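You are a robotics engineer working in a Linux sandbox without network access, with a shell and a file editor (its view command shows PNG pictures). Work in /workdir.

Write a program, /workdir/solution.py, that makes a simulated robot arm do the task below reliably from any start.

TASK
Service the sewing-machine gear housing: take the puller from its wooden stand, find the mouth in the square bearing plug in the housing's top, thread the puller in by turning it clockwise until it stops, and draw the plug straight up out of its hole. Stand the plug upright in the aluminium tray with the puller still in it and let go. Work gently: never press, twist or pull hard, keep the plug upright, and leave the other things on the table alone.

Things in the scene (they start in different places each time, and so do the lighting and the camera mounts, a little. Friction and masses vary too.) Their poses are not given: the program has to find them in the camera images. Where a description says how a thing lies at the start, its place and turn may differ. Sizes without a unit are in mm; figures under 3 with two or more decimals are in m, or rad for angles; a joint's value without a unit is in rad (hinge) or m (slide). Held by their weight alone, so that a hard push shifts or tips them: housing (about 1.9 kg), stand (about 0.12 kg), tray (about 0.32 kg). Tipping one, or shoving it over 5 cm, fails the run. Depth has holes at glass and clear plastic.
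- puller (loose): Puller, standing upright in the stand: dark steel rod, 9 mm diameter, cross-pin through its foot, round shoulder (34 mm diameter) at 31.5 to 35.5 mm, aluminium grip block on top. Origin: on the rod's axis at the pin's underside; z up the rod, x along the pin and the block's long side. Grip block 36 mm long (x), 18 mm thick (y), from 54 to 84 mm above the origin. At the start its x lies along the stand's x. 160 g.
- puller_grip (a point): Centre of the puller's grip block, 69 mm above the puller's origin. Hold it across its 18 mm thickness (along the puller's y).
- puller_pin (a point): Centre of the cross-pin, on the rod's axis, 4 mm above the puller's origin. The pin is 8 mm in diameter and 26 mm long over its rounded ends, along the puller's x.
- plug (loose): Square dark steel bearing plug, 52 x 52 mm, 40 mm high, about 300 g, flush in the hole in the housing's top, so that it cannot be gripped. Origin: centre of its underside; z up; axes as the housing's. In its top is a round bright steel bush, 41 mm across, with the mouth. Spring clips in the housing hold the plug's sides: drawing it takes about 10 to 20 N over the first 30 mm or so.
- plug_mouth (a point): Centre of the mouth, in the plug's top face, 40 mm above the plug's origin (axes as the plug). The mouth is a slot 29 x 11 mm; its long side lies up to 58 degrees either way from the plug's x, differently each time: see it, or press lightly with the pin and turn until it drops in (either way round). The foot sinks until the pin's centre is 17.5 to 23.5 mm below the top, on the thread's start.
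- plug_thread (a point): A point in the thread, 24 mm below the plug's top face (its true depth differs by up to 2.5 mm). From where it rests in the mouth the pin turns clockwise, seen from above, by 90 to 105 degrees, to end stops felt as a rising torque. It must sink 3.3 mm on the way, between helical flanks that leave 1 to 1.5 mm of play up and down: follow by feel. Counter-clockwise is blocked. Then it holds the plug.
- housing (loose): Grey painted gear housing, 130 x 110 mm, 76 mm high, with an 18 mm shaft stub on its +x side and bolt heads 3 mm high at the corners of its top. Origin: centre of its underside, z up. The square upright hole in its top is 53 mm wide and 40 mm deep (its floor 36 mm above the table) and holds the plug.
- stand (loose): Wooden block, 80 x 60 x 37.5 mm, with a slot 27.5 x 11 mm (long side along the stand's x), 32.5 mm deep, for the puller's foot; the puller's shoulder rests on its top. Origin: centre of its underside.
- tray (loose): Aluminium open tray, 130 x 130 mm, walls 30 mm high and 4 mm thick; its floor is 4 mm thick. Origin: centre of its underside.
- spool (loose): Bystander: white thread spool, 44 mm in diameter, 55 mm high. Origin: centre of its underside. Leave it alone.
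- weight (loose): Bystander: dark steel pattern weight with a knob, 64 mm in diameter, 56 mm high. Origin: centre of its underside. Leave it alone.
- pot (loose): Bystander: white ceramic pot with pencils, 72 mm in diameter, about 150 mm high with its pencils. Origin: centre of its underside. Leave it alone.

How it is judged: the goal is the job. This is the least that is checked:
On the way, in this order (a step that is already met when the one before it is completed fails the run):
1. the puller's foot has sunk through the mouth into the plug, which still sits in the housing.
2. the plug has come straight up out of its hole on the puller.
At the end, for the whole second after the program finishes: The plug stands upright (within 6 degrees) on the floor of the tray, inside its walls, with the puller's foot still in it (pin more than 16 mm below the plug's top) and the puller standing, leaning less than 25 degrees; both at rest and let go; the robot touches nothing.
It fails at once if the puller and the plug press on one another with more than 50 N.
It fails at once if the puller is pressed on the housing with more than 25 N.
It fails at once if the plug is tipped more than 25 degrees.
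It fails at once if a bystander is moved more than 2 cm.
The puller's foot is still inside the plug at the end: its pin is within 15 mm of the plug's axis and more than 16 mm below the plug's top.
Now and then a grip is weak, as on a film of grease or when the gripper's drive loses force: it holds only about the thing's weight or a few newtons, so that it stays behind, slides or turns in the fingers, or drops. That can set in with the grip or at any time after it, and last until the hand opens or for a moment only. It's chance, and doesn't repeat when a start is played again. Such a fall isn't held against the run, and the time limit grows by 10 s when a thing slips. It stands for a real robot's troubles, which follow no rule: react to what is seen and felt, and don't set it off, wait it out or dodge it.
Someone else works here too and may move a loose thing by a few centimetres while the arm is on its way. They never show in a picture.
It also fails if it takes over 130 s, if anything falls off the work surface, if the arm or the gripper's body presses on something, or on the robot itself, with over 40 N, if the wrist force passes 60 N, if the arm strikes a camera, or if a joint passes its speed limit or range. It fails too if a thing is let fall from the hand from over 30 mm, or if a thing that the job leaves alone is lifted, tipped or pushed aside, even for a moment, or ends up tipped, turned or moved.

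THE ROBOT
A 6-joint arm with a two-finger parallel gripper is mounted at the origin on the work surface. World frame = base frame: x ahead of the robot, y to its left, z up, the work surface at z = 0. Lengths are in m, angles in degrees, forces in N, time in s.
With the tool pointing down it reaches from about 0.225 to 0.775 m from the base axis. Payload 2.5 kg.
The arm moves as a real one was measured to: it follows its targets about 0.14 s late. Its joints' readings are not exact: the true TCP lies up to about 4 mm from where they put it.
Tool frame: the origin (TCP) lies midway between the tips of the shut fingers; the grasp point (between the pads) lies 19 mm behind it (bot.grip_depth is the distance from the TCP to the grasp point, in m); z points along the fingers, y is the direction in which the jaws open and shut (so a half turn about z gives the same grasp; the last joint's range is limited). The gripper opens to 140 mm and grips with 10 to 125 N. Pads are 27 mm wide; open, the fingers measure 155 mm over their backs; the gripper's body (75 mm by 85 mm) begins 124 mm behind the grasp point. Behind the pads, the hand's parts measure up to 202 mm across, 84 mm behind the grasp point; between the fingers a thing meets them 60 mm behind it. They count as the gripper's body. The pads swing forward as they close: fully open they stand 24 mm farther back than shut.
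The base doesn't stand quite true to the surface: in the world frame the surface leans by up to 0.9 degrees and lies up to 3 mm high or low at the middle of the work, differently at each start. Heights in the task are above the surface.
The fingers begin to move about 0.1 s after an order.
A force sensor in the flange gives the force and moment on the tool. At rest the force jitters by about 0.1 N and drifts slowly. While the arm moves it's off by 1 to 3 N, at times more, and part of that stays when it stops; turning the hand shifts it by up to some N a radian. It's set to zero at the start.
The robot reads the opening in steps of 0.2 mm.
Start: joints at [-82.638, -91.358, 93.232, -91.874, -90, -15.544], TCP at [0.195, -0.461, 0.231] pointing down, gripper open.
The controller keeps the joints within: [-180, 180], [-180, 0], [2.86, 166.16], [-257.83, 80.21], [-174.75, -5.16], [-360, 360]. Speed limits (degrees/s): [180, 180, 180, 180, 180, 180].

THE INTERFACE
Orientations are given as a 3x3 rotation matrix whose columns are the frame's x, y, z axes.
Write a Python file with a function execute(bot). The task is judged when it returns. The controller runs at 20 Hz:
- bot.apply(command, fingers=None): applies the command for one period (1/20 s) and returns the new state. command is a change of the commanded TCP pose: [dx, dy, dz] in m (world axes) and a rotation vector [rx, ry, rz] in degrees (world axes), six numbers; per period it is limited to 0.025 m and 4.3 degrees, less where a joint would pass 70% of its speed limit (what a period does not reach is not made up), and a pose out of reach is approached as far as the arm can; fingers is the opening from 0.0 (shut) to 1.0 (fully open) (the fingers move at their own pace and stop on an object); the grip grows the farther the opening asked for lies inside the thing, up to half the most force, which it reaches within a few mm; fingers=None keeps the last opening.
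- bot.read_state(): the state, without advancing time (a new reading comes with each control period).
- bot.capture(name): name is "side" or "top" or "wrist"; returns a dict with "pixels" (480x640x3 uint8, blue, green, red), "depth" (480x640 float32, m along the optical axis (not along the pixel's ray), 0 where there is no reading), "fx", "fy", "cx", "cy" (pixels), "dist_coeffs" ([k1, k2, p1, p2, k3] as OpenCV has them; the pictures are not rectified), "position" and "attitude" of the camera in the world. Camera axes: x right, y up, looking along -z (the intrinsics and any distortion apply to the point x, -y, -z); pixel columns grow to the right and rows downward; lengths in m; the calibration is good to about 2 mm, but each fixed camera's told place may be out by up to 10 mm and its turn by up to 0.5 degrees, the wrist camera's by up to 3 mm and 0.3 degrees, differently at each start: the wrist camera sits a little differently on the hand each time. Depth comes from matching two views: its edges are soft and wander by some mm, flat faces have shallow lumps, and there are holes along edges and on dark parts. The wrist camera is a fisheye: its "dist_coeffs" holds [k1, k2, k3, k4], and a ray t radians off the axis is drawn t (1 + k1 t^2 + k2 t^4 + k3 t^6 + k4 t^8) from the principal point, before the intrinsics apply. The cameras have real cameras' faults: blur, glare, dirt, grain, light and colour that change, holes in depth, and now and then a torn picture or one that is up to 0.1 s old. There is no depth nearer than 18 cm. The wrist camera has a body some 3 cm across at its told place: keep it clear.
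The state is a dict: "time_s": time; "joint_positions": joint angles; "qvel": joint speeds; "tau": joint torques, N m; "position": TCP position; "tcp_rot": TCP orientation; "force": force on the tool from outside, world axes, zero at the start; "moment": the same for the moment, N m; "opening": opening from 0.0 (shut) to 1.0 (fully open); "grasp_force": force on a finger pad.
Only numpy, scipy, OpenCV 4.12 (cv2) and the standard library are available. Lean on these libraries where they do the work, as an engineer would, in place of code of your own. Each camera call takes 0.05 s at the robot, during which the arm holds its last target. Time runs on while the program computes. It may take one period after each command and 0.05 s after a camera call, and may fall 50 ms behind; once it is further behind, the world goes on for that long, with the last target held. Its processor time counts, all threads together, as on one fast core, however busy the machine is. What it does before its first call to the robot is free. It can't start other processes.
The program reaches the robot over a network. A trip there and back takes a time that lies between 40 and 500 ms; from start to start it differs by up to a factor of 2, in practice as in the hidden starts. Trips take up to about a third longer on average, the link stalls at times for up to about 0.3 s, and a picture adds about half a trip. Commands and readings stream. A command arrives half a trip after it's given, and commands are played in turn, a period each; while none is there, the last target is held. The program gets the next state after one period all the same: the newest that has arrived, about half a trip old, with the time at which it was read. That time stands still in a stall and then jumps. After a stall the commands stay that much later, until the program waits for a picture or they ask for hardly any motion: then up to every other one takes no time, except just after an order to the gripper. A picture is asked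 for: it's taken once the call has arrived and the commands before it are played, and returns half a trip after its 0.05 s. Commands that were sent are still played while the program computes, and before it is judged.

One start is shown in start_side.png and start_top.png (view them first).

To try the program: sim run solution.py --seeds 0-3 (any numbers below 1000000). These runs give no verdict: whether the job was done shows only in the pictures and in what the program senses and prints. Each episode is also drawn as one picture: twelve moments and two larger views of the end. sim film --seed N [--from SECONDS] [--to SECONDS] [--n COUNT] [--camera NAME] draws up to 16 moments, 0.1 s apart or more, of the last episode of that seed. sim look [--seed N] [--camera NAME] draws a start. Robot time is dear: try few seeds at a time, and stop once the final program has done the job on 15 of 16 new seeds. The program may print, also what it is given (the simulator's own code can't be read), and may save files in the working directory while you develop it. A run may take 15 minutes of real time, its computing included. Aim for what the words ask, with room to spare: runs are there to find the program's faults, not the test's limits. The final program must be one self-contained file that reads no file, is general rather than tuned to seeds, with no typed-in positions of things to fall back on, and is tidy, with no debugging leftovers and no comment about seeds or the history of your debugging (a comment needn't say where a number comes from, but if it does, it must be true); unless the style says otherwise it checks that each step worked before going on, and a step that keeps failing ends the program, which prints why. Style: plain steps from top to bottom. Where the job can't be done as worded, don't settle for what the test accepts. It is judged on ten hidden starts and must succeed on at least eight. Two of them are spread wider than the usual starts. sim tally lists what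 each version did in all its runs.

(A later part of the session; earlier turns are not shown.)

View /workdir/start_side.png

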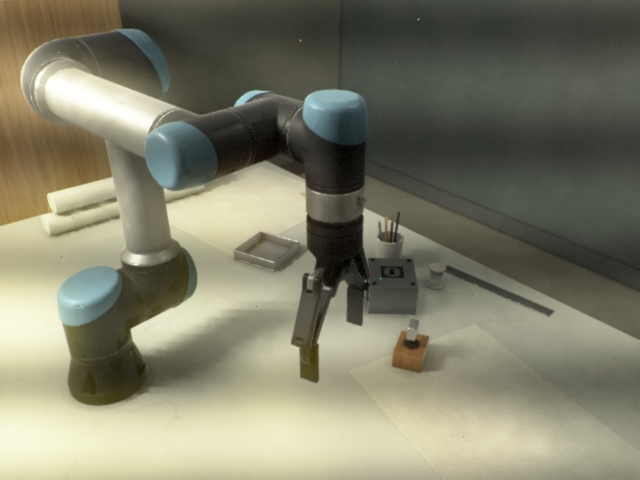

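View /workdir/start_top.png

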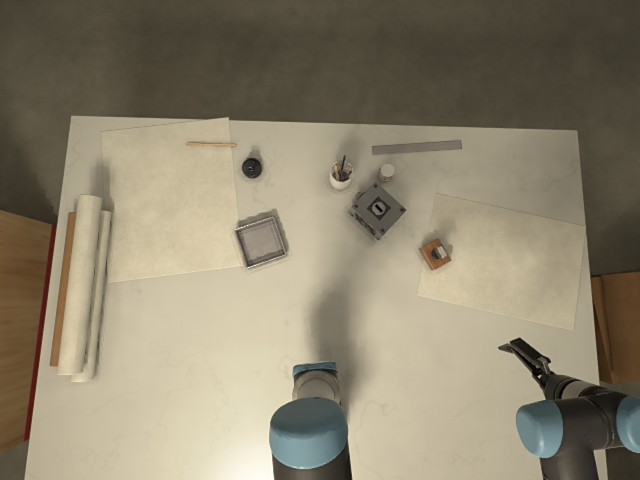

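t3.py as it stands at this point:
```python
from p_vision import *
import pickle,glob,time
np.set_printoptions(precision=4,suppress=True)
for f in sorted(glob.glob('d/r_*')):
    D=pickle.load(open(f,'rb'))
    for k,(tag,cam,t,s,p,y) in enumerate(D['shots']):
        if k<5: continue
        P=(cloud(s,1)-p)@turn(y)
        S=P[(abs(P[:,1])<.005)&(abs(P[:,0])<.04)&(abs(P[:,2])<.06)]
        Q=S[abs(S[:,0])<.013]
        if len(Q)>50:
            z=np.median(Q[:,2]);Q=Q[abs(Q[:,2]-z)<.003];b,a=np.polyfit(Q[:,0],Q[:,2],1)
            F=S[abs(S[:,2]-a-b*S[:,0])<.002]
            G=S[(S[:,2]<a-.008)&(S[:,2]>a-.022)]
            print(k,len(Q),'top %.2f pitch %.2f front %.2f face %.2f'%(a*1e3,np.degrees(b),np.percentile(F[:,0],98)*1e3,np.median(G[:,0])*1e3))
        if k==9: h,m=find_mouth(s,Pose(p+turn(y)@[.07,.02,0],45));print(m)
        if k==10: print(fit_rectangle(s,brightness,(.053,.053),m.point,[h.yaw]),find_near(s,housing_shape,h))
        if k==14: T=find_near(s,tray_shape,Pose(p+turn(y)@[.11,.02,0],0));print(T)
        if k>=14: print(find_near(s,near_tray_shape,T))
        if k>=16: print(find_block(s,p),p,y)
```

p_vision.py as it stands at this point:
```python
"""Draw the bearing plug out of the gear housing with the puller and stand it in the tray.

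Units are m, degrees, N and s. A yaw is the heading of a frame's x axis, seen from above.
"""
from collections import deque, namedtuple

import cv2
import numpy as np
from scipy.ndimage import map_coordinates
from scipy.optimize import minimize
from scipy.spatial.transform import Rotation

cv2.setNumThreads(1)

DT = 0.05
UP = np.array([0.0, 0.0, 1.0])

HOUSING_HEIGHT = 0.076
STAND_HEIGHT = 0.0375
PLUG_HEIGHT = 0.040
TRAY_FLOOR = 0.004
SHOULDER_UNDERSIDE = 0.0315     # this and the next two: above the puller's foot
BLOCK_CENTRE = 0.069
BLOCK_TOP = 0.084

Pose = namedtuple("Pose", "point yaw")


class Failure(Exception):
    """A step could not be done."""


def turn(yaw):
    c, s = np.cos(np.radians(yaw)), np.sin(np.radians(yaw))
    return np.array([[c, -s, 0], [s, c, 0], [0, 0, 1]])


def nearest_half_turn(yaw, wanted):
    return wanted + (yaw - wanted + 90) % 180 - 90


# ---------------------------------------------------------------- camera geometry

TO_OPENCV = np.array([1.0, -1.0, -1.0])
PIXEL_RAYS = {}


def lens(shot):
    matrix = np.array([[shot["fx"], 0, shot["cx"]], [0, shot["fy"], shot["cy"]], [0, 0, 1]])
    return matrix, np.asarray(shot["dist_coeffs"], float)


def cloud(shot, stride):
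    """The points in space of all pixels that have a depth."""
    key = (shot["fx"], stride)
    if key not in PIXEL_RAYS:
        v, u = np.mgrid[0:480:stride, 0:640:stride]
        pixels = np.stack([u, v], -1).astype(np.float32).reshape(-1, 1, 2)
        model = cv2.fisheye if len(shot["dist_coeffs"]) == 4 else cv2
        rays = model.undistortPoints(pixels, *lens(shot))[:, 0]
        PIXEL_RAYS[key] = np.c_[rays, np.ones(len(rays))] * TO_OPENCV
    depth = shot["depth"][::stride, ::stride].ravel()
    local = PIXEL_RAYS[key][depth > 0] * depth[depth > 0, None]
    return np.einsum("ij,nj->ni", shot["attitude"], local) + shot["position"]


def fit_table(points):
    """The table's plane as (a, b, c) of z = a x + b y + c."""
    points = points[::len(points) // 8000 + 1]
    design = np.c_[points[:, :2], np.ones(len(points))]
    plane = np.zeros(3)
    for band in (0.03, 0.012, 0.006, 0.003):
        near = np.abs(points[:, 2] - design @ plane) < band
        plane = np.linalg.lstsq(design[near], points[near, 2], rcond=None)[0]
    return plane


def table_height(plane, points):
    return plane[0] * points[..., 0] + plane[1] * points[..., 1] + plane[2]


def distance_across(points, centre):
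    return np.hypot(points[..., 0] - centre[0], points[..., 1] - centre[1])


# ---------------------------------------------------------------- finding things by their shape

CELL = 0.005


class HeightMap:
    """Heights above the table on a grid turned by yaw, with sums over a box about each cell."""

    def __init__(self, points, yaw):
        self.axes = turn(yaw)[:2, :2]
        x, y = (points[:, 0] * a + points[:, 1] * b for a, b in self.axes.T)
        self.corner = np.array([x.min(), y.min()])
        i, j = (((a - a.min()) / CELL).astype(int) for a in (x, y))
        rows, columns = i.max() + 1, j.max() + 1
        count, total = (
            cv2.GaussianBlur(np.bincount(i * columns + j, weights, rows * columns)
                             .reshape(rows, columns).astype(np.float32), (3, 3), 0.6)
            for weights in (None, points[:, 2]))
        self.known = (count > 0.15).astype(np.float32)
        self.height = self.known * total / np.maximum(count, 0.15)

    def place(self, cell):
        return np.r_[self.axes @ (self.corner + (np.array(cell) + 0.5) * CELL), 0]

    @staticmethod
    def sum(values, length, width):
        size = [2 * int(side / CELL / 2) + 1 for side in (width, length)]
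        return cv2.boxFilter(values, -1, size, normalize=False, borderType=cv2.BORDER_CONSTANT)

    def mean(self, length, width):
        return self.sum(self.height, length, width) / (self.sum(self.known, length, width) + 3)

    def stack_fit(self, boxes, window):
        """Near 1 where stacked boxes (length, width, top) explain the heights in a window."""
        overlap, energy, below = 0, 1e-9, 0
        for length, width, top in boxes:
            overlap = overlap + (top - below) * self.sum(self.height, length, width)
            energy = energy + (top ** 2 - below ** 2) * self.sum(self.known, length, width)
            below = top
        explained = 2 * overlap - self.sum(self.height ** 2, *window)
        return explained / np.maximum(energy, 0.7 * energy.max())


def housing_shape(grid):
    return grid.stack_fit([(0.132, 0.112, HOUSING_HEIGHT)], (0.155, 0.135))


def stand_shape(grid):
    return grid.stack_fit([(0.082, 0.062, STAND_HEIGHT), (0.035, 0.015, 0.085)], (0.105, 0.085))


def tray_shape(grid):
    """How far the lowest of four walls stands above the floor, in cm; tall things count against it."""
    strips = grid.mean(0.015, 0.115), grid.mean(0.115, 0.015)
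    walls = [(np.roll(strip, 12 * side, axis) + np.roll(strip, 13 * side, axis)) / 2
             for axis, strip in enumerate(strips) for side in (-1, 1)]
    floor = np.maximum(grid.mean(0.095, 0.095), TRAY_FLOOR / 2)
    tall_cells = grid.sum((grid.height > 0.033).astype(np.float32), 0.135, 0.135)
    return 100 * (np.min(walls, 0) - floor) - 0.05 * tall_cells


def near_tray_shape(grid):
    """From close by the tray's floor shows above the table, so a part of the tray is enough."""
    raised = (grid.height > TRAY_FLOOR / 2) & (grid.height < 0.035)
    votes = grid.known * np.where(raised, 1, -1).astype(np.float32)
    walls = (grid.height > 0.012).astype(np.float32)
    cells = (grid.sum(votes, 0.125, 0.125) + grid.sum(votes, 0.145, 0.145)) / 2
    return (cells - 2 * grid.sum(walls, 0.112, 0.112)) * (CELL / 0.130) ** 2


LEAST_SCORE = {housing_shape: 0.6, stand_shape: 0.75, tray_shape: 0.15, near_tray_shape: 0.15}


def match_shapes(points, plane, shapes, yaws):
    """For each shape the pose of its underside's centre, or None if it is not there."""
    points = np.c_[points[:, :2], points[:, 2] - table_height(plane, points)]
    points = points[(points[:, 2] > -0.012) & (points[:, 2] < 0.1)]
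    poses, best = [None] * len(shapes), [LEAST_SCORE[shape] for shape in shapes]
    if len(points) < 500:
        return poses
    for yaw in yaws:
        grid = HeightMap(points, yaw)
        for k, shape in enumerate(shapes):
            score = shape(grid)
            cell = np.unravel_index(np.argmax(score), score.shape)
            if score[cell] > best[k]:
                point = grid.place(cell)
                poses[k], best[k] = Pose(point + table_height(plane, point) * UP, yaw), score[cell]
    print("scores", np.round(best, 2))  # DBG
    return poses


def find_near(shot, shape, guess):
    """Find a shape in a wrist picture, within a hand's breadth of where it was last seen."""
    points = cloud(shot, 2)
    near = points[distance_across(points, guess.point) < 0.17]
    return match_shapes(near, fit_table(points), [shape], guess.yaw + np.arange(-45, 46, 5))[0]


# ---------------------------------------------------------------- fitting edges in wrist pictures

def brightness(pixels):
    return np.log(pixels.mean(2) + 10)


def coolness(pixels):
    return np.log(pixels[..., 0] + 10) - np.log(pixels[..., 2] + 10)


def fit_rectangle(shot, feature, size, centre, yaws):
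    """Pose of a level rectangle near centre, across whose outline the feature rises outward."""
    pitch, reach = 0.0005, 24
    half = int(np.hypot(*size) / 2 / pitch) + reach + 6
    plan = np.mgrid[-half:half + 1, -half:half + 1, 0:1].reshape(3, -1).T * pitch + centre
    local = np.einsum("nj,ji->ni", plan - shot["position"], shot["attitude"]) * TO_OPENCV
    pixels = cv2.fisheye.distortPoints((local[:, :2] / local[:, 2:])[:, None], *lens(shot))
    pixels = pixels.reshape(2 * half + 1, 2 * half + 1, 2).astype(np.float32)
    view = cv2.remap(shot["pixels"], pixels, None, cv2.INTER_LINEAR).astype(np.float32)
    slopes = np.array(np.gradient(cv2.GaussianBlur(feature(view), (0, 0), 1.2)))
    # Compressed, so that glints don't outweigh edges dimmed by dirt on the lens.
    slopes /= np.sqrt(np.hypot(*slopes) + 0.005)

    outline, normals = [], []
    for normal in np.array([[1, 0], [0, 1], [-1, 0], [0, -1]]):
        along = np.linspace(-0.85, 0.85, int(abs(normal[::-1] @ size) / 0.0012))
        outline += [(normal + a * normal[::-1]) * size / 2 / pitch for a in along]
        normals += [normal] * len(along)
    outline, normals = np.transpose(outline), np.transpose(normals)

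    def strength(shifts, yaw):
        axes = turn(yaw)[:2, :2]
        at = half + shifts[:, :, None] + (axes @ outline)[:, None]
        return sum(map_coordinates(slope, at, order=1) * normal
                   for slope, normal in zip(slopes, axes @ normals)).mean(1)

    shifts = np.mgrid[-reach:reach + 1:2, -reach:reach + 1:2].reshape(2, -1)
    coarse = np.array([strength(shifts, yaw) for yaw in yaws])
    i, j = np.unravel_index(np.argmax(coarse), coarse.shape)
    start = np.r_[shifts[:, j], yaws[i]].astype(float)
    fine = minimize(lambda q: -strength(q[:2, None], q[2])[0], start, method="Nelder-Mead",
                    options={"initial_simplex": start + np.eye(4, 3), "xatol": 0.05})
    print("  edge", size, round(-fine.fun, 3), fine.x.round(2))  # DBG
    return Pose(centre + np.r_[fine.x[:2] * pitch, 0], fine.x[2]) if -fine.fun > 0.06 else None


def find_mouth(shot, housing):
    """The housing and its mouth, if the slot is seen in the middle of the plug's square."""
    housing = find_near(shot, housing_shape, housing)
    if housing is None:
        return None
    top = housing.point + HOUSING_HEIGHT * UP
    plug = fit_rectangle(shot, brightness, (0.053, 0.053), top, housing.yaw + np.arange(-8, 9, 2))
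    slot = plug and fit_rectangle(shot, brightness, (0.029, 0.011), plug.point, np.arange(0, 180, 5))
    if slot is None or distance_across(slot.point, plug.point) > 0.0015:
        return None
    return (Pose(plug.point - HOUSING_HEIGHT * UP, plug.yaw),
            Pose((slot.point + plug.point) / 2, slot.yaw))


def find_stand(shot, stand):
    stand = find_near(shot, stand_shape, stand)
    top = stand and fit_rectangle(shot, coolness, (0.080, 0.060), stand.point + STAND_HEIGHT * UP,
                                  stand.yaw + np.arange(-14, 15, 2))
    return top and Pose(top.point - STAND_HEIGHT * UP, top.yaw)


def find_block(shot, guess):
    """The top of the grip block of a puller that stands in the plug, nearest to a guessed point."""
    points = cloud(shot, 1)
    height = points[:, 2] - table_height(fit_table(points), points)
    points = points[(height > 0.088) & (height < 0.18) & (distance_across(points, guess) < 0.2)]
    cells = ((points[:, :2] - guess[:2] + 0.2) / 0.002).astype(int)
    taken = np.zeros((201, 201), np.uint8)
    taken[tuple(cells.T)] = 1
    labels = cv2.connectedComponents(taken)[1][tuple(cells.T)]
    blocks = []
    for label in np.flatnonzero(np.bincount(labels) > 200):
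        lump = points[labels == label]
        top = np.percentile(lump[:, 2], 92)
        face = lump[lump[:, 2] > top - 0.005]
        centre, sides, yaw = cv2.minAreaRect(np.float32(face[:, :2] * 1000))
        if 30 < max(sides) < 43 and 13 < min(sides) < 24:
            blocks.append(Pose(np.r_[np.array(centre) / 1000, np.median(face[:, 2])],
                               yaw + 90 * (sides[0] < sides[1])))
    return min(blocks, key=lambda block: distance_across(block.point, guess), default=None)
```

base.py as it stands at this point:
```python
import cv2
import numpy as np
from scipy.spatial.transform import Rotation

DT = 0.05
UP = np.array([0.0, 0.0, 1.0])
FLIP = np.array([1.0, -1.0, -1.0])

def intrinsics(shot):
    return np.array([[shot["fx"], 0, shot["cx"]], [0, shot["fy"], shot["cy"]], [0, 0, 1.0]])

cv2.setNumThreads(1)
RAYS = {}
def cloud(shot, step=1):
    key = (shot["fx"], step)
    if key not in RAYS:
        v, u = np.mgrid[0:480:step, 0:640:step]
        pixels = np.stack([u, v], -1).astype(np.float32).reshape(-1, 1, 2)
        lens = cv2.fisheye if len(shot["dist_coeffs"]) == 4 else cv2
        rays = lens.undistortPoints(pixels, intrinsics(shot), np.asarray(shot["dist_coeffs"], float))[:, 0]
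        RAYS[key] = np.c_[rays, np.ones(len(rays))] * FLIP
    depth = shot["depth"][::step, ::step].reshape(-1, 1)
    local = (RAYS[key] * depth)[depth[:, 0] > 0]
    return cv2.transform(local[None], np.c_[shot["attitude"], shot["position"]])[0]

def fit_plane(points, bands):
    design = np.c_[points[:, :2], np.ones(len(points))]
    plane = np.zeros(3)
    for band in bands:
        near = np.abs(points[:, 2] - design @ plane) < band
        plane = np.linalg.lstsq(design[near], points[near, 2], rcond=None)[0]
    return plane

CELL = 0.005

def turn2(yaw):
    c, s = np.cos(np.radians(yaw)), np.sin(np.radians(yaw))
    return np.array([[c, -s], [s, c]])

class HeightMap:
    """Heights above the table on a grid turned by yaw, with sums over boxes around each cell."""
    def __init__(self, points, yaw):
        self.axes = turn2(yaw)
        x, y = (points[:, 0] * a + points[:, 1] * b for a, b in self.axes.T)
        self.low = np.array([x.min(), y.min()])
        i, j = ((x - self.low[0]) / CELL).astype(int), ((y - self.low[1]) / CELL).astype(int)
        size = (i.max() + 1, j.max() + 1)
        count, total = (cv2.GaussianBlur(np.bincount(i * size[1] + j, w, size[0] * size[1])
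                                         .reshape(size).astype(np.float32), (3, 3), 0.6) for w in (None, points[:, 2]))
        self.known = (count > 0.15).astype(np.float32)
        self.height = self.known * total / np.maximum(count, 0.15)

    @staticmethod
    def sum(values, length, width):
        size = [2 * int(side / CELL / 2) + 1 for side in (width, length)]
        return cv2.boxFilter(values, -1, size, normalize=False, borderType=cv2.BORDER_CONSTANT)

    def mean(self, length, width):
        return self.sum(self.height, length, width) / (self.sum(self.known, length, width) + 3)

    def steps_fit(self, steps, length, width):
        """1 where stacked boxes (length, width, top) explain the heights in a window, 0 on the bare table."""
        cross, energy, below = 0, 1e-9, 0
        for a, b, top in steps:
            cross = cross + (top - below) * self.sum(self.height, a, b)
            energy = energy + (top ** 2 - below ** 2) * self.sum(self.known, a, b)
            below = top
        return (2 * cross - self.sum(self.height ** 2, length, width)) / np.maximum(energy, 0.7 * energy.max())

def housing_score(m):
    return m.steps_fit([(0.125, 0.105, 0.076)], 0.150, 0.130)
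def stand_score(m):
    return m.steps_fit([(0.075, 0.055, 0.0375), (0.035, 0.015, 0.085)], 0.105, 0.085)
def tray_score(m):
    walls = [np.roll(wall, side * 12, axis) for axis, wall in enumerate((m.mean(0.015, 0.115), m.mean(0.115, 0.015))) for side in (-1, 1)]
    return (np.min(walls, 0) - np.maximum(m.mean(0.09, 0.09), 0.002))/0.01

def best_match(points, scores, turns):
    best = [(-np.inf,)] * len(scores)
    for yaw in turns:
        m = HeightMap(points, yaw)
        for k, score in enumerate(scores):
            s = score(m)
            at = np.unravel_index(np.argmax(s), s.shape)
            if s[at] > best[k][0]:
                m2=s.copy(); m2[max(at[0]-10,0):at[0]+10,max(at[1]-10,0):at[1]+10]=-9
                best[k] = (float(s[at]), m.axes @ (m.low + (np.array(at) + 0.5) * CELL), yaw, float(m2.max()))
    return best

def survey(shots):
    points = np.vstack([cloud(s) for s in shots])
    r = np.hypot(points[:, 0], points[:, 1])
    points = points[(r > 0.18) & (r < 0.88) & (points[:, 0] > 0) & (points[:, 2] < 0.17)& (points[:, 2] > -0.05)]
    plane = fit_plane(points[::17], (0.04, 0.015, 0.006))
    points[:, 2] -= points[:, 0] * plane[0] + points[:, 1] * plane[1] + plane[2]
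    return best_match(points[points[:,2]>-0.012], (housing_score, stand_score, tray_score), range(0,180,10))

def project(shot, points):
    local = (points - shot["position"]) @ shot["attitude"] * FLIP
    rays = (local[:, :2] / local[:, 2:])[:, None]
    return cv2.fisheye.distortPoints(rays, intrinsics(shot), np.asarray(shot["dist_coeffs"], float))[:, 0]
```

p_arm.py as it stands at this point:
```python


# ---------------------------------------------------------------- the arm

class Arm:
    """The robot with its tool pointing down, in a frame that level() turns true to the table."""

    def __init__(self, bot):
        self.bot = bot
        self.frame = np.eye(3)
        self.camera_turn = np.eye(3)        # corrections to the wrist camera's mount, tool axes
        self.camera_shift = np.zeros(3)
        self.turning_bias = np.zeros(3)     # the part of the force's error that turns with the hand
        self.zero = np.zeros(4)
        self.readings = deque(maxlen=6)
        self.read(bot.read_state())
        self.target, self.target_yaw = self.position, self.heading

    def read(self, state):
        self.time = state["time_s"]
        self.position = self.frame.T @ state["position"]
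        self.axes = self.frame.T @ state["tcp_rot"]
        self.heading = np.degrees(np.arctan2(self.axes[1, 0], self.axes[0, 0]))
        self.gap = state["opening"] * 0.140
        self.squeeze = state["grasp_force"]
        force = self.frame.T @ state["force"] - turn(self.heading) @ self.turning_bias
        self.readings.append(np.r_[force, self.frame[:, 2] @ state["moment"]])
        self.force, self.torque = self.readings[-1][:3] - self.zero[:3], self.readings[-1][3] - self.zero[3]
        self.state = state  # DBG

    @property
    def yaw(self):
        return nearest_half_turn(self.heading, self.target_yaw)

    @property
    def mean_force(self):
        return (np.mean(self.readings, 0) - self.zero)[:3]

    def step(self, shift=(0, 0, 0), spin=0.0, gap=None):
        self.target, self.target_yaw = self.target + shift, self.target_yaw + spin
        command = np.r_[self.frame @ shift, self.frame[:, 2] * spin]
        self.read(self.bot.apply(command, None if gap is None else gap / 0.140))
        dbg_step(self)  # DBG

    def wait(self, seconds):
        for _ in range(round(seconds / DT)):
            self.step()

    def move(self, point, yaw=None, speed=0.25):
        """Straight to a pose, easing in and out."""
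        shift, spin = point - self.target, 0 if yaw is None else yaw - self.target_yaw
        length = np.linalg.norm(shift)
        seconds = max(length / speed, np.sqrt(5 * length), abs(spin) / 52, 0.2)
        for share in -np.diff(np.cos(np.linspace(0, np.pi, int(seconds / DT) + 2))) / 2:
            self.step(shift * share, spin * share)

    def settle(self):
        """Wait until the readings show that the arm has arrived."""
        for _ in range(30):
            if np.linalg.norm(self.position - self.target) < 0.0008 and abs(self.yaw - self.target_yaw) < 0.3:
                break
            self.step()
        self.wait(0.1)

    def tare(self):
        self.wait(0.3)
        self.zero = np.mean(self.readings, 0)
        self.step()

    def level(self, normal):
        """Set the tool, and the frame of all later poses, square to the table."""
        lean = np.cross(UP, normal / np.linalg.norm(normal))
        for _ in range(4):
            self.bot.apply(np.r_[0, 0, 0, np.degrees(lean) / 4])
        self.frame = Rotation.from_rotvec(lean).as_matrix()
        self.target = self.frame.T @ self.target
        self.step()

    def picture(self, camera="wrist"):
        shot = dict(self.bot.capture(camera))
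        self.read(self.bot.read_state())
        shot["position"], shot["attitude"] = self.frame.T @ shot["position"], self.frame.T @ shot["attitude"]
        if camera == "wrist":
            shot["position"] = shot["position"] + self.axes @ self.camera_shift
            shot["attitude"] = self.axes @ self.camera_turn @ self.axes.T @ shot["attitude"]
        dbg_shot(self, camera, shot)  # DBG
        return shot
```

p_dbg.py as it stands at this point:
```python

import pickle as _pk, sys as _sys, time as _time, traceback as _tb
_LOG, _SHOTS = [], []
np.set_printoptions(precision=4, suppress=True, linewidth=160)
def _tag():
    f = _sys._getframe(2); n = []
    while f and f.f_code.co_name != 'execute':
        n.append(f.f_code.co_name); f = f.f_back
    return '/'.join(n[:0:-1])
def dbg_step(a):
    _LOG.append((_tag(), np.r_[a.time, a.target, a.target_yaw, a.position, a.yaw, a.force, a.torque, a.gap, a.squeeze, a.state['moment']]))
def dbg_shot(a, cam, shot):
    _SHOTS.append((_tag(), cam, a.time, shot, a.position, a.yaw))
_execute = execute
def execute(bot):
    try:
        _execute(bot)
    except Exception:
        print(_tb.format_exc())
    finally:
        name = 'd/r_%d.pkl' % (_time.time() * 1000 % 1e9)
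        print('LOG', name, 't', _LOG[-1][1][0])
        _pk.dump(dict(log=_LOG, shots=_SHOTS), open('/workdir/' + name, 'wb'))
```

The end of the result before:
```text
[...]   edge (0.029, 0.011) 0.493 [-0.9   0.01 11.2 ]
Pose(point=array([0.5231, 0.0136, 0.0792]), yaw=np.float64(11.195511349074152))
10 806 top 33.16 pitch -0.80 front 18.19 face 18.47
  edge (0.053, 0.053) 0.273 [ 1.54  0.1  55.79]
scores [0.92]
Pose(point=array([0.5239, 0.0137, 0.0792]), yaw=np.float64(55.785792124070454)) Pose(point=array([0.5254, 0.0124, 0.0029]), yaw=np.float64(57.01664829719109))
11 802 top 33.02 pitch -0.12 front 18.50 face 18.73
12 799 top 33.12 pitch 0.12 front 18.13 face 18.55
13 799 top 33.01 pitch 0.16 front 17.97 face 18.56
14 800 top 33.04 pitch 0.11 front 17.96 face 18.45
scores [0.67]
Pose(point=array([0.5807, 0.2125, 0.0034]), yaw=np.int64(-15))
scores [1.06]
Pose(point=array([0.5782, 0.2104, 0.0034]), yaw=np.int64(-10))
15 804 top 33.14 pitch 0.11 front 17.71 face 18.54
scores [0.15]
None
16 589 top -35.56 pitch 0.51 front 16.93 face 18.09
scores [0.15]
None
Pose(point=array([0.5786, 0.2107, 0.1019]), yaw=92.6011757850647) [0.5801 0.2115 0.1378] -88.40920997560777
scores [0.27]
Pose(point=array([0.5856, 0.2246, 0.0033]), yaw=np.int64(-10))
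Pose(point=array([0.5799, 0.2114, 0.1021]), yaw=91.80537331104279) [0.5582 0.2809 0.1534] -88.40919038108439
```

```bash
cd /workdir; python3 - <<'E'
s=open('p_vision.py').read()
s=s[:s.index('\n\ndef find_block')]
a=s.index('LEAST_SCORE = {'); b=s.index('# ---------------------------------------------------------------- fitting edges')
s=s[:a]+'''Shape = namedtuple("Shape", "score least")
HOUSING = Shape(housing_score, 0.6)
STAND = Shape(stand_score, 0.75)
FAR_TRAY = Shape(far_tray_score, 0.15)
NEAR_TRAY = Shape(near_tray_score, 0.15)


def above_table(points, plane, ceiling):
    """The points below a ceiling, with their heights above the table for z."""
    points = np.c_[points[:, :2], points[:, 2] - table_height(plane, points)]
    return points[(points[:, 2] > -0.012) & (points[:, 2] < ceiling)]


def match_shapes(points, plane, shapes, yaws):
    """For each shape the pose of its underside's centre, or None if it is not there."""
    poses, best = [None] * len(shapes), [shape.least for shape in shapes]
    if len(points) < 500:
        return poses
    for yaw in yaws:
        grid = HeightMap(points, yaw)
        for k, shape in enumerate(shapes):
            score = shape.score(grid)
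            cell = np.unravel_index(np.argmax(score), score.shape)
            if score[cell] > best[k]:
                point = grid.place(cell)
                poses[k], best[k] = Pose(point + table_height(plane, point) * UP, yaw), score[cell]
    dbg("scores", np.round(best, 2))  # DBG
    return poses


def find_near(shot, shape, guess, ceiling=0.1):
    """Find a shape in a wrist picture, within a hand's breadth of where it was last seen."""
    points = cloud(shot, 2)
    plane = fit_table(points)
    near = above_table(points[distance_across(points, guess.point) < 0.17], plane, ceiling)
    return match_shapes(near, plane, [shape], guess.yaw + np.arange(-45, 46, 5))[0]


def find_tray(shot, tray):
    return find_near(shot, NEAR_TRAY, tray, ceiling=0.036)


def level_patches(points, longest, shortest):
    """Poses of the connected patches among the points whose sides lie in the given ranges."""
    if len(points) == 0:
        return []
    cells = ((points[:, :2] - points[:, :2].min(0)) / 0.002).astype(int)
    taken = np.zeros(cells.max(0) + 1, np.uint8)
    taken[tuple(cells.T)] = 1
    labels = cv2.connectedComponents(taken)[1][tuple(cells.T)]
    patches = []
    for label in np.flatnonzero(np.bincount(labels) > 200):
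        lump = points[labels == label]
        face = lump[lump[:, 2] > np.percentile(lump[:, 2], 92) - 0.008]
        centre, sides, yaw = cv2.minAreaRect(np.float32(face[:, :2] * 1000))
        centre, sides = np.array(centre) / 1000, np.array(sides) / 1000
        if longest[0] < max(sides) < longest[1] and shortest[0] < min(sides) < shortest[1]:
            patches.append(Pose(np.r_[centre, np.median(face[:, 2])], yaw + 90 * (sides[0] < sides[1])))
    return patches


def find_standing_plug(shot, guess):
    """The centre of the top of an upright plug with the puller standing in it, and the puller's yaw."""
    points = cloud(shot, 1)
    plane = fit_table(points)
    points = above_table(points[distance_across(points, guess.point) < 0.2], plane, 0.18)
    for block in level_patches(points[points[:, 2] > 0.083], (0.030, 0.044), (0.012, 0.027)):
        near = points[(distance_across(points, block.point) < 0.065)
                      & (np.abs(block.point[2] - 0.055 - points[:, 2]) < 0.006)]
        for top in level_patches(near, (0.045, 0.064), (0.038, 0.060)):
            return Pose(top.point + table_height(plane, top.point) * UP, block.yaw)
    return None


def find_plug_height(shot, axis):
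    """The height of the plug's top beside the puller's shoulder, or None."""
    points = cloud(shot, 2)
    across = distance_across(points, axis)
    ring = points[(across > 0.019) & (across < 0.025) & (points[:, 2] < axis[2] - 0.008), 2]
    return np.percentile(ring, 70) if len(ring) > 30 else None


def find_foot(shot, hand):
    """The puller's foot, from the TCP along the hand's heading, as the grip block shows it; or None."""
    points = np.einsum("nj,ji->ni", cloud(shot, 1) - hand.point, turn(hand.yaw))
    x, _, z = points[np.all(np.abs(points) < (0.045, 0.005, 0.060), axis=1)].T
    middle = (np.abs(x) < 0.013) & (z > -0.005)
    if middle.sum() < 150:
        return None
    slope, top = 0.0, np.median(z[middle])
    for band in (0.006, 0.002):
        face = middle & (np.abs(z - top - slope * x) < band)
        if face.sum() < 100:
            return None
        slope, top = np.polyfit(x[face], z[face], 1)
    pitch = np.arctan(slope) if abs(slope) > 0.03 else 0.0      # less is lost in the depth's lumps
    along, down = np.array([np.cos(pitch), 0, np.sin(pitch)]), np.array([np.sin(pitch), 0, -np.cos(pitch)])
    section = np.c_[x, np.zeros_like(x), z - top]
    end = section[np.abs(section @ down - 0.015) < 0.007] @ along
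    off_centre = np.median(end) - BLOCK_LENGTH / 2 if len(end) > 30 else 0.0
    return top * UP + off_centre * along + BLOCK_TOP * down


'''+s[b:]
for a,b in (('def housing_shape','def housing_score'),('def stand_shape','def stand_score'),('def tray_shape','def far_tray_score'),('def near_tray_shape','def near_tray_score'),('shot, housing_shape,','shot, HOUSING,'),('shot, stand_shape,','shot, STAND,'),
 ('''    raised = (grid.height > TRAY_FLOOR / 2) & (grid.height < 0.035)
    votes = grid.known * np.where(raised, 1, -1).astype(np.float32)''','''    votes = grid.known * np.sign(grid.height - TRAY_FLOOR / 2)'''),
 ('''SHOULDER_UNDERSIDE = 0.0315     # this and the next two: above the puller's foot
BLOCK_CENTRE = 0.069
BLOCK_TOP = 0.084
''','''BLOCK_LENGTH = 0.036
BLOCK_TOP = 0.084               # this and the next two: above the puller's foot
SHOULDER_UNDERSIDE = 0.0315
FINGERTIPS = 0.050              # puts the grasp point at the centre of the grip block

STIFFNESS = 9000.0              # N/m, of the arm and the held puller, up and down
WIDE = 0.080                    # a gap between the fingers that clears a leaning grip block
'''),('print("  edge"','dbg("  edge"')):
    assert a in s,a; s=s.replace(a,b)
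s=s.replace('''    """A step could not be done."""
''','''    """A step could not be done."""


class Dropped(Failure):
    """The puller is no longer between the fingers."""
''')
open('p_vision.py','w').write(s)

s=open('p_arm.py').read()
s=s.replace('''        self.squeeze = state["grasp_force"]
''','''        self.squeeze = state["grasp_force"]
        if self.holds:
            self.last_held_at = self.position
''').replace("0.140","FULL_GAP").replace('''class Arm:''','''FULL_GAP = 0.140


class Arm:''').replace('''        self.readings = deque(maxlen=6)
''','''        self.readings = deque(maxlen=6)     # force and the torque about the vertical
        self.last_held_at = None
''').replace('''        self.force, self.torque = self.readings[-1][:3] - self.zero[:3], self.readings[-1][3] - self.zero[3]
''','''        latest, mean = self.readings[-1] - self.zero, np.mean(self.readings, 0) - self.zero
        self.force, self.torque = latest[:3], latest[3]
        self.mean_force, self.mean_torque = mean[:3], mean[3]
''').replace('''        self.time = state["time_s"]
''','''        self.fresh, self.time = state["time_s"] > self.time, state["time_s"]
''').replace('''        self.read(bot.read_state())
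        self.target,''','''        self.time = -np.inf
        self.read(bot.read_state())
        self.target,''').replace('''    @property
    def mean_force(self):
        return (np.mean(self.readings, 0) - self.zero)[:3]
''','''    @property
    def holds(self):
        return 0.012 < self.gap < 0.024

    @property
    def grips_firmly(self):
        return 0.014 < self.gap < 0.019 and self.squeeze > 35
''').replace('''    def tare(self):''','''    def feel(self, rise=0.0, spin=0.0, give=(0.0003, 0.0003, 0)):
        """One period at the given speeds, giving way to forces; stands still while the link stalls."""
        push = self.force - np.clip(self.force, -1.5, 1.5)
        velocity = np.clip(push * give, -0.002, 0.002) + rise * UP
        self.step(velocity * DT * self.fresh, spin * DT * self.fresh)

    def lower(self, height, speed, limit):
        """Go down to a height; True if a lasting upward force over the limit ends it sooner."""
        while self.target[2] > height:
            if self.force[2] > limit:
                for _ in range(14):
                    self.feel()
                if self.mean_force[2] > limit:
                    return True
            self.feel(-speed)
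        return False

    def ease_off(self, force=0.0):
        """Rise until only this much of the upward force is left."""
        self.move(self.target + max(self.mean_force[2] - force, 0) / STIFFNESS * UP)
        self.wait(0.5)

    def grip(self):
        for gap in np.r_[np.arange(self.gap, 0.028, -0.003), np.arange(0.028, 0.008, -0.0015), 0]:
            self.step(gap=gap)
        for _ in range(30):
            if self.grips_firmly:
                break
            self.step()
        self.wait(0.3)

    def release(self):
        """Open slowly: a threaded puller leans over, and the finger lets it down."""
        for gap in np.r_[np.arange(self.gap, WIDE, 0.0025), WIDE]:
            self.step(gap=gap)
        for _ in range(40):
            if self.gap > WIDE - 0.005:
                return
            self.step()
        raise Failure("the fingers do not open")

    def tare(self):''').replace('''    def picture(self, camera="wrist"):
''','''    def picture(self, camera="wrist"):
        """A picture taken at rest, its camera's pose given in the arm's frame."""
        self.settle()
''').replace("< 0.0008 and","< 0.001 and")
open('p_arm.py','w').write(s)
s=open('p_dbg.py').read()
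s=s.replace("_LOG, _SHOTS = [], []","_LOG, _SHOTS, _TXT = [], [], []\ndef dbg(*a): _TXT.append('%.1f '%(_LOG[-1][1][0] if _LOG else 0)+' '.join(map(str,a)))\ndef say(*a): dbg(*a); print(_TXT[-1])").replace("shots=_SHOTS)","shots=_SHOTS, txt=_TXT)")
open('p_dbg.py','w').write(s)
E
cat > p_task.py <<'E'


# ---------------------------------------------------------------- moves and checks that the steps share

CRUISE = 0.170                  # TCP above the table: what is held clears the housing
HIGH_CRUISE = 0.245             # ... and the pencils


def viewpoint(thing, ahead, height, yaw):
    """The TCP's place from which a thing lies this far ahead, on the wrist camera's side."""
    return thing.point + turn(yaw) @ [-ahead, 0, height]


def travel(arm, goal, yaw, tall):
    """Carry up, across and down to a goal at cruising height, higher if a tall thing is near the way."""
    way = np.linspace(arm.target, goal, 30)
    crowded = any(np.sum(distance_across(tall, point) < 0.075) > 10 for point in way)
    height = goal[2] + (HIGH_CRUISE - CRUISE) * crowded
    arm.move(np.r_[arm.target[:2], height], speed=0.12)
    arm.move(np.r_[goal[:2], height], yaw)
    arm.move(goal)
    if crowded: say("crowded")  # DBG


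def look(arm, find, guess, name):
    """Find a thing with the wrist camera, from farther off if it is not seen at once."""
    for back in (0, 0.03, 0.03, 0):
        found = find(arm.picture(), guess)
        if found is not None:
            return found
        say("not seen", name)  # DBG
        arm.move(arm.target + turn(arm.target_yaw) @ [-back / 2, -back / 2, back])
    raise Failure(f"{name} cannot be seen")


def foot_in_hand(arm):
    """Look where the puller's foot hangs below the hand."""
    for _ in range(4):
        shot = arm.picture()
        if not arm.holds:
            raise Dropped("the puller has dropped out of the fingers")
        foot = find_foot(shot, Pose(arm.position, arm.yaw))
        dbg("foot", foot)  # DBG
        if foot is not None:
            return foot
    raise Dropped("the puller cannot be seen between the fingers")


def has_slid(foot):
    return abs(foot[2] + FINGERTIPS) > 0.003 or abs(foot[0]) > 0.005


def grip_is_sound(arm):
    try:
        return not has_slid(foot_in_hand(arm)) and arm.grips_firmly
    except Dropped:
        return False


def grip_at(arm, point, yaw=None):
    arm.move(point, yaw, speed=0.05)
    arm.settle()
    arm.grip()


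# ---------------------------------------------------------------- the steps

def survey(arm):
    """Rough poses of housing, stand and tray from the top camera, and the points of other tall things."""
    points = np.empty((0, 3))
    for _ in range(3):
        points = np.vstack([points] + [cloud(arm.picture("top"), 1) for _ in range(2)])
        radius = distance_across(points, (0, 0))
        points = points[(radius > 0.18) & (radius < 0.88) & (points[:, 0] > 0)]
        plane = fit_table(points)
        scene = above_table(points, plane, 0.17)
        housing, stand, tray = match_shapes(scene, plane, (HOUSING, STAND, FAR_TRAY), range(0, 180, 10))
        if housing and stand and tray:
            tall = scene[(scene[:, 2] > 0.07) & (distance_across(scene, housing.point) > 0.095)
                         & (distance_across(scene, stand.point) > 0.05)]
            return housing, stand, tray, tall
    raise Failure("the top camera does not show the housing, the stand and the tray")


def calibrate(arm, housing):
    """See the mouth from two sides, half a turn apart: what differs is an error that turns with the hand."""
    for _ in range(3):
        shots, axes, forces = [], [], []
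        for yaw in (-90, 90) if arm.target_yaw < 0 else (90, -90):
            arm.move(viewpoint(housing, 0.05, 0.185, yaw), yaw)
            shots.append(arm.picture())
            arm.wait(0.3)
            axes.append(arm.axes)
            forces.append(arm.mean_force)
        normals = [np.r_[-fit_table(cloud(shot, 2))[:2], 1] for shot in shots]
        normal = np.mean(normals, 0)
        camera_turn = Rotation.from_rotvec(arm.axes.T @ np.cross(normals[1], normal)).as_matrix()
        first, second = (find_mouth(dict(shot, attitude=a @ camera_turn @ a.T @ shot["attitude"]), housing)
                         for shot, a in zip(shots, axes))
        if second:
            housing, mouth = second
        if first and second and distance_across(first[1].point, mouth.point) < 0.010:
            arm.camera_turn = camera_turn
            arm.camera_shift = arm.axes.T @ ((first[1].point - mouth.point) * [0.5, 0.5, 0])
            arm.turning_bias = turn(arm.yaw).T @ ((forces[1] - forces[0]) * [0.5, 0.5, 0])
            arm.level(normal)
            say("calib", arm.camera_shift, normal)  # DBG
            return housing, mouth
    raise Failure("two views of the mouth do not agree")


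def take_puller(arm, stand):
    """Grip the puller and lift it until it hangs in the hand."""
    arm.step(gap=WIDE)
    for _ in range(5):
        yaw = nearest_half_turn(stand.yaw, 0)
        arm.move(viewpoint(stand, 0.07, CRUISE, yaw), yaw)
        stand = look(arm, find_stand, stand, "the puller in its stand")
        yaw = nearest_half_turn(stand.yaw, yaw)
        hover = stand.point + 0.110 * UP
        arm.move(hover, yaw)
        again = find_stand(arm.picture(), stand)
        if again is None or distance_across(again.point, stand.point) > 0.003 or abs(again.yaw - stand.yaw) > 3:
            say("stand moved", again, stand)  # DBG
            stand = again or stand
            continue
        seat = stand.point + (STAND_HEIGHT - SHOULDER_UNDERSIDE + FINGERTIPS) * UP
        grip_at(arm, seat)
        if arm.grips_firmly:
            arm.move(seat + 0.018 * UP, speed=0.025)
            if grip_is_sound(arm):
                arm.move(seat + 0.038 * UP, speed=0.04)
                return
            arm.tare()
            arm.lower(seat[2], 0.005, 3.0)
        say("retake", arm.gap, arm.squeeze)  # DBG
        arm.release()
        arm.move(hover)
    raise Failure("the puller cannot be taken from its stand")


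def insert_foot(arm, housing, mouth, tall):
    """Sink the foot through the mouth onto the thread's start. Returns the mouth's pose."""
    yaw = nearest_half_turn(mouth.yaw, 20)
    travel(arm, viewpoint(housing, 0.05, CRUISE, yaw), yaw, tall)
    for nudge in (0, 0, 0, 0.002, -0.002):
        housing, mouth = look(arm, find_mouth, housing, "the mouth")
        yaw = nearest_half_turn(mouth.yaw, yaw)
        hover = housing.point + CRUISE * UP
        arm.move(hover, yaw)
        foot = foot_in_hand(arm)
        touch = mouth.point + turn(yaw) @ ([0, nudge, 0] - foot)
        arm.move(touch + 0.006 * UP, speed=0.06)
        again = find_near(arm.picture(), HOUSING, housing)
        if again and distance_across(again.point, housing.point) < 0.010:
            arm.tare()
            arm.move(touch + 0.002 * UP)
            for depth, speed, limit in ((0.007, 0.002, 5.0), (0.019, 0.005, 5.0), (0.031, 0.002, 3.0)):
                if arm.lower(touch[2] - depth, speed, limit):
                    break
            arm.ease_off()
            foot = foot_in_hand(arm)
            depth = mouth.point[2] - arm.position[2] - foot[2]
            say("depth", round(depth, 4), foot, (arm.target - touch)[:2], distance_across(again.point, housing.point).round(4))  # DBG
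            if depth > 0.0195:
                if has_slid(foot) or not arm.grips_firmly:
                    say("regrip in mouth")  # DBG
                    arm.release()
                    grip_at(arm, mouth.point + (FINGERTIPS - depth) * UP)
                    arm.ease_off()
                return mouth
        say("insert again", again)  # DBG
        housing = again or housing
        arm.move(np.r_[arm.target[:2], hover[2]], speed=0.04)
        arm.move(viewpoint(housing, 0.05, CRUISE, yaw))
    raise Failure("the foot does not sink into the mouth")


def thread_in(arm):
    """Turn clockwise, sinking with the thread, until the torque rises at the end stops."""
    lead = 0.0033 / 97
    give = (0.0002, 0.0002, 0.0001)
    start, idle, setbacks = arm.target_yaw, arm.mean_torque, 0
    arm.move(arm.target + 0.0003 * UP)
    while setbacks < 4:
        turned = start - arm.target_yaw
        if turned > 120:
            raise Failure("the puller turns on without meeting the end stops")
        if not arm.grips_firmly:
            say("regrip in thread", turned, arm.gap, arm.squeeze)  # DBG
            back = min(turned, 8)
            arm.release()
            grip_at(arm, arm.target + back * lead * UP, arm.target_yaw + back)
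            arm.ease_off()
            setbacks += 1
            continue
        if arm.torque - idle > 0.1 or np.linalg.norm(arm.force) > 12:
            for _ in range(14):
                arm.feel(give=give)
            if arm.mean_torque - idle > 0.1:
                say("stop at", round(turned, 1), round(arm.mean_torque - idle, 2), arm.mean_force)  # DBG
                arm.move(arm.target, arm.target_yaw + 4)
                arm.wait(0.6)
                if turned > 84:
                    return
                setbacks += 1
        rate = 6 if turned < 15 else 14 if turned < 80 else 4
        arm.feel(-rate * lead, -rate, give)
        # The sensor's zero shifts as the hand turns, but far more slowly than the stops' torque rises.
        idle += np.clip(arm.mean_torque - idle, -0.003 * rate * DT, 0.003 * rate * DT)
    raise Failure("the puller keeps jamming or slipping in the thread")


def pull_a_stretch(arm, top):
    """Pull up until the pull goes slack or the grip weakens, or for as far as is safe without a look."""
    start = arm.target[2]
    while arm.target[2] < min(top, start + 0.020) and arm.grips_firmly:
        risen = arm.target[2] - start
        if arm.mean_force[2] < -30:
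            arm.move(arm.target - 0.005 * UP)
            raise Failure("the plug does not yield to a gentle pull")
        if risen > 0.007 and arm.mean_force[2] > -7:
            break
        arm.feel(0.002 if risen < 0.005 else 0.006)
    arm.wait(0.3)


def draw_plug(arm, mouth):
    """Draw the plug free of the clips. Returns how high the TCP is above the top of a standing plug."""
    stem = arm.target[2] - mouth.point[2]
    clear = arm.target[2] + PLUG_HEIGHT + 0.006
    for _ in range(9):
        pull_a_stretch(arm, clear)
        if grip_is_sound(arm):
            top = look(arm, find_plug_height, arm.target, "the plug")
            say("drawn", round(top - mouth.point[2], 4), round(arm.target[2] - stem - top, 4), arm.mean_force)  # DBG
            if top < arm.target[2] - stem - 0.010:
                raise Failure("the puller comes up without the plug")
            if top > mouth.point[2] + 0.026 and arm.mean_force[2] > -7:
                while arm.target[2] < clear:
                    arm.feel(0.012)
                return stem
        else:
            say("regrip in draw", arm.gap, arm.squeeze, arm.mean_force)  # DBG
            arm.lower(mouth.point[2] + stem, 0.004, 1.0)
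            arm.release()
            top = look(arm, find_plug_height, arm.target, "the plug")
            grip_at(arm, np.r_[arm.target[:2], top + stem])
    raise Failure("the plug does not come out of its hole")


def set_down(arm, tray, stem, tall):
    """Carry the plug to the tray and lower it onto the floor. Returns the tray's pose."""
    travel(arm, viewpoint(tray, 0.03, CRUISE, arm.target_yaw), None, tall)
    for _ in range(5):
        sag = -foot_in_hand(arm)[2] - FINGERTIPS
        tray = look(arm, find_tray, tray, "the tray")
        rest = tray.point + (TRAY_FLOOR + PLUG_HEIGHT + stem + sag) * UP
        hover = rest + 0.040 * UP
        say("tray", tray.point, tray.yaw, round(sag, 4))  # DBG
        if np.linalg.norm(arm.target - hover) < 0.010:
            arm.tare()
            if not arm.lower(rest[2] + 0.006, 0.015, 4.5):
                arm.lower(rest[2] - 0.006, 0.002, 4.5)
            say("down", round(arm.target[2] - rest[2], 4), arm.mean_force)  # DBG
            if arm.target[2] < rest[2] + 0.015:
                arm.ease_off(4.5)
                return tray
            arm.move(hover, speed=0.05)
        else:
            arm.move(np.r_[hover[:2], arm.target[2]], speed=0.08)
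            arm.move(hover, speed=0.08)
    raise Failure("the plug does not reach the tray's floor")


def stand_plug_in_tray(arm, tray, stem, tall):
    """Set the plug down, let go and look; pick it up again if it stands anywhere but in the tray."""
    for _ in range(3):
        try:
            tray = set_down(arm, tray, stem, tall)
        except Dropped as reason:
            print(f"Looking for the plug: {reason}.")
        spot = Pose(np.r_[arm.last_held_at[:2], tray.point[2]], 0)
        arm.release()
        arm.move(np.r_[arm.target[:2], tray.point[2] + 0.2], speed=0.12)
        arm.move(viewpoint(spot, 0.06, 0.2, arm.target_yaw))
        plug = look(arm, find_standing_plug, spot, "an upright plug with the puller in it")
        tray = find_tray(arm.picture(), tray) or tray
        x, y, z = (plug.point - tray.point) @ turn(tray.yaw)
        say("final", np.round([x, y, z], 4))  # DBG
        if max(abs(x), abs(y)) < 0.042 and abs(z - TRAY_FLOOR - PLUG_HEIGHT) < 0.003:
            return
        arm.move(np.r_[plug.point[:2], arm.target[2]], nearest_half_turn(plug.yaw, arm.target_yaw))
        grip_at(arm, plug.point + stem * UP)
    raise Failure("the plug does not stand in the tray")


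def execute(bot):
    arm = Arm(bot)
    try:
        housing, stand, tray, tall = survey(arm)
        housing, mouth = calibrate(arm, housing)
        take_puller(arm, stand)
        mouth = insert_foot(arm, housing, mouth, tall)
        thread_in(arm)
        stem = draw_plug(arm, mouth)
        stand_plug_in_tray(arm, tray, stem, tall)
        print("Done: the plug stands in the tray with the puller in it.")
    except Failure as reason:
        print(f"Stopped: {reason}.")
E
cat > build.sh <<'E'
cat p_vision.py p_arm.py p_task.py p_dbg.py > dev.py
cat p_vision.py p_arm.py p_task.py | grep -v '# DBG' > solution.py
E
sh build.sh
cat > t3.py <<'E'
from solution import *
import pickle,glob,time
np.set_printoptions(precision=4,suppress=True)
for f in sorted(glob.glob('d/r_*')):
    D=pickle.load(open(f,'rb'))
    for k,(tag,cam,t,s,p,y) in enumerate(D['shots']):
        if k<7: continue
        t=time.process_time();print(k,find_foot(s,Pose(p,y)),round(time.process_time()-t,3),find_plug_height(s,p),p[2].round(4))
        if k==14: T=Pose(p+turn(y)@[.11,.02,0],0)
        if k>=14: print('   ',find_tray(s,T))
        if k>=16: print('   plug',find_standing_plug(s,T))
class B:
    def __init__(s,l): s.l=l;s.i=0
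    def picture(s,c): s.i+=1;return s.l[s.i%len(s.l)]
for f in sorted(glob.glob('d/start_*'))+sorted(glob.glob('d/ex_*')):
    D=pickle.load(open(f,'rb'));r=survey(B(D.get('top') or D['tops']));print([p.point[:2] for p in r[:3]],len(r[3]),distance_across(r[3],r[0].point).min())
E
python3 t3.py
```

```text
7 [ 0.0008  0.     -0.0505] 0.41 0.035179322204245196 0.0542
8 [ 0.0007  0.     -0.0506] 0.062 0.035273842595991346 0.2088
9 [ 0.0009  0.     -0.0506] 0.055 0.07262044920591997 0.156
10 [ 0.0007  0.     -0.0506] 0.054 0.07255509930405682 0.1343
11 [ 0.0006  0.     -0.0506] 0.053 0.07268619304320038 0.0996
12 [ 0.0004  0.     -0.0506] 0.054 0.07251802997268597 0.0965
13 [ 0.0007  0.     -0.0505] 0.058 0.12046134050361562 0.1462
14 [ 0.0006  0.     -0.0506] 0.059 0.1701161164291676 0.196
    Pose(point=array([ 0.4885,  0.3822, -0.0023]), yaw=np.int64(25))
15 [ 0.0009  0.     -0.0507] 0.194 0.08146716950819609 0.1073
    Pose(point=array([ 0.4853,  0.3788, -0.0028]), yaw=np.int64(25))
16 None 0.055 0.0944416690187086 0.1339
    Pose(point=array([ 0.4863,  0.3792, -0.0029]), yaw=np.int64(25))
   plug None
17 None 0.056 0.0017910616140615883 0.1477
    Pose(point=array([ 0.4894,  0.3809, -0.0025]), yaw=np.int64(25))
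   plug Pose(point=array([0.4896, 0.3824, 0.0409]), yaw=np.float64(150.49456024169922))
7 [ 0.0005  0.     -0.0509] 0.076 0.040721452552337764 0.0598
8 [ 0.0009  0.     -0.0509] 0.055 0.04115558789431974 0.2145
9 [ 0.0009  0.     -0.0508] 0.06 0.0791663633324888 0.1538
10 [ 0.0005  0.     -0.0508] 0.059 0.0789023075928453 0.1413
11 [ 0.0007  0.     -0.051 ] 0.058 0.07879179166248364 0.1039
12 [ 0.0006  0.     -0.0509] 0.057 0.07901863615312302 0.1008
13 [ 0.0006  0.     -0.051 ] 0.059 0.12658554186027035 0.1505
14 [ 0.0004  0.     -0.051 ] 0.054 0.16614025773080449 0.1902
    Pose(point=array([0.58  , 0.2098, 0.0034]), yaw=np.int64(-10))
15 [ 0.0005  0.     -0.0509] 0.054 0.08922565332375387 0.1129
    Pose(point=array([0.5875, 0.2231, 0.003 ]), yaw=np.int64(-10))
16 None 0.053 0.047495014571845365 0.1378
    Pose(point=array([0.5879, 0.2234, 0.003 ]), yaw=np.int64(-10))
   plug Pose(point=array([0.5794, 0.2103, 0.0467]), yaw=np.float64(92.18746972084045))
17 None 0.052 0.016306635051655305 0.1534
    Pose(point=array([0.5883, 0.2275, 0.0033]), yaw=np.int64(-10))
   plug Pose(point=array([0.58  , 0.2109, 0.047 ]), yaw=np.float64(91.59118938446045))
[array([0.4938, 0.0169]), array([0.5575, 0.229 ]), array([ 0.4893, -0.2604])] 7189 0.24893964904185498
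[array([0.6381, 0.1004]), array([ 0.4282, -0.3776]), array([0.5989, 0.3025])] 6572 0.1631104936483485
[array([0.5388, 0.0195]), array([0.5425, 0.376 ]), array([ 0.0881, -0.7199])] 7226 0.1870436119354789
[array([ 0.535 , -0.0576]), array([0.5497, 0.4103]), array([ 0.5602, -0.3259])] 7456 0.23480561018772933
[array([ 0.5588, -0.0783]), array([ 0.4825, -0.3475]), array([0.5864, 0.2376])] 6693 0.2180865957135017
[array([0.5698, 0.116 ]), array([ 0.4953, -0.3716]), array([0.5015, 0.3838])] 7262 0.13437491633009585
[array([0.5232, 0.0113]), array([ 0.3825, -0.1969]), array([0.5825, 0.2092])] 7480 0.228157493887804
[array([0.6312, 0.0407]), array([0.4483, 0.252 ]), array([ 0.6015, -0.2303])] 6328 0.09576404782478756
[array([0.567 , 0.1397]), array([ 0.4059, -0.3599]), array([0.486 , 0.3818])] 7340 0.23758908947758847
[array([0.4917, 0.0441]), array([ 0.5483, -0.3459]), array([0.6285, 0.1992])] 7465 0.28740735329072736
```

```bash
cd /workdir; python3 - <<'E'
s=open('p_vision.py').read()
s=s.replace("np.percentile(ring, 70)","np.median(ring)")
s=s.replace('''    return top * UP + off_centre * along''','''    if abs(off_centre) < 0.0015:                                # less is lost in the depth's soft edges
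        off_centre = 0.0
    return top * UP + off_centre * along''')
s=s.replace('''    return 100 * (np.min(walls, 0) - floor) - 0.05 * tall_cells''','''    floor_seen = grid.sum(grid.known, 0.095, 0.095) > 0.4 * (0.095 / CELL) ** 2
    return floor_seen * (100 * (np.min(walls, 0) - floor) - 0.05 * tall_cells)''')
open('p_vision.py','w').write(s)
E
sh build.sh; cat > t4.py <<'E'
from solution import *
import pickle,glob,time,sys
np.set_printoptions(precision=3,suppress=True)
for f in sorted(glob.glob('d/start_*'))+sorted(glob.glob('d/ex_*'))+sorted(glob.glob('d/r_*'))[2:]:
    D=pickle.load(open(f,'rb'));sh=D.get('top') or D.get('tops') or [s[3] for s in D['shots'] if s[1]=='top']
    for pair in ([sh[:2],sh[1:]] if len(sh)==3 else [sh[:2]]):
        P=np.vstack([cloud(s,1) for s in pair]);r=distance_across(P,(0,0));P=P[(r>.18)&(r<.88)&(P[:,0]>0)];P=above_table(P,fit_table(P),.17)
        G=[HeightMap(P,y) for y in range(0,180,10)];o=[]
        for sc in (housing_score,stand_score,far_tray_score):
            C=[]
            for g in G:
                s=sc(g)
                for _ in range(3):
                    c=np.unravel_index(np.argmax(s),s.shape);C.append(np.r_[s[c],g.place(c)[:2]]);s[max(c[0]-10,0):c[0]+10,max(c[1]-10,0):c[1]+10]=-9
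            C=np.array(C);b=C[C[:,0].argmax()];C=C[np.linalg.norm(C[:,1:]-b[1:],axis=1)>.05];o+=[b,C[:,0].max().round(2)]
        print(f[-12:],*o)
E
python3 t4.py
```

```text
16118201.pkl [0.94  0.494 0.017] 0.72 [0.872 0.554 0.227] 0.67 [ 0.365  0.489 -0.263] 0.05
16118201.pkl [0.942 0.494 0.017] 0.71 [0.865 0.558 0.229] 0.65 [ 0.393  0.489 -0.26 ] 0.09
16119084.pkl [0.929 0.633 0.101] 0.71 [ 0.873  0.428 -0.378] 0.68 [0.449 0.598 0.298] 0.07
16119084.pkl [0.932 0.638 0.1  ] 0.7 [ 0.868  0.428 -0.378] 0.68 [0.537 0.599 0.303] 0.02
16120836.pkl [0.932 0.539 0.02 ] 0.72 [0.875 0.543 0.375] 0.64 [ 0.231  0.611 -0.254] -0.0
16120836.pkl [0.933 0.539 0.02 ] 0.72 [0.874 0.543 0.376] 0.68 [ 0.196  0.612 -0.258] -0.0
16125433.pkl [ 0.942  0.534 -0.058] 0.71 [0.862 0.55  0.411] 0.64 [ 0.36   0.558 -0.326] 0.02
16125433.pkl [ 0.944  0.535 -0.058] 0.72 [0.882 0.55  0.41 ] 0.65 [ 0.262  0.56  -0.326] -0.0
16146148.pkl [ 0.934  0.561 -0.077] 0.73 [ 0.9    0.483 -0.346] 0.7 [0.516 0.587 0.238] 0.04
16146148.pkl [ 0.934  0.559 -0.078] 0.72 [ 0.898  0.483 -0.348] 0.68 [0.522 0.586 0.238] 0.07
16151626.pkl [0.926 0.57  0.116] 0.71 [ 0.882  0.498 -0.372] 0.69 [0.353 0.502 0.388] 0.0
16151626.pkl [0.928 0.57  0.116] 0.72 [ 0.875  0.495 -0.372] 0.68 [0.367 0.502 0.384] 0.04
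16970233.pkl [0.935 0.523 0.011] 0.71 [ 0.897  0.383 -0.197] 0.67 [0.469 0.583 0.209] 0.12
16970816.pkl [0.921 0.631 0.041] 0.72 [0.88  0.448 0.252] 0.69 [ 0.486  0.602 -0.23 ] 0.03
16971240.pkl [0.929 0.567 0.14 ] 0.73 [ 0.893  0.406 -0.36 ] 0.62 [0.432 0.486 0.382] 0.09
16977891.pkl [0.936 0.492 0.044] 0.72 [ 0.881  0.548 -0.346] 0.64 [0.427 0.628 0.199] 0.07
```

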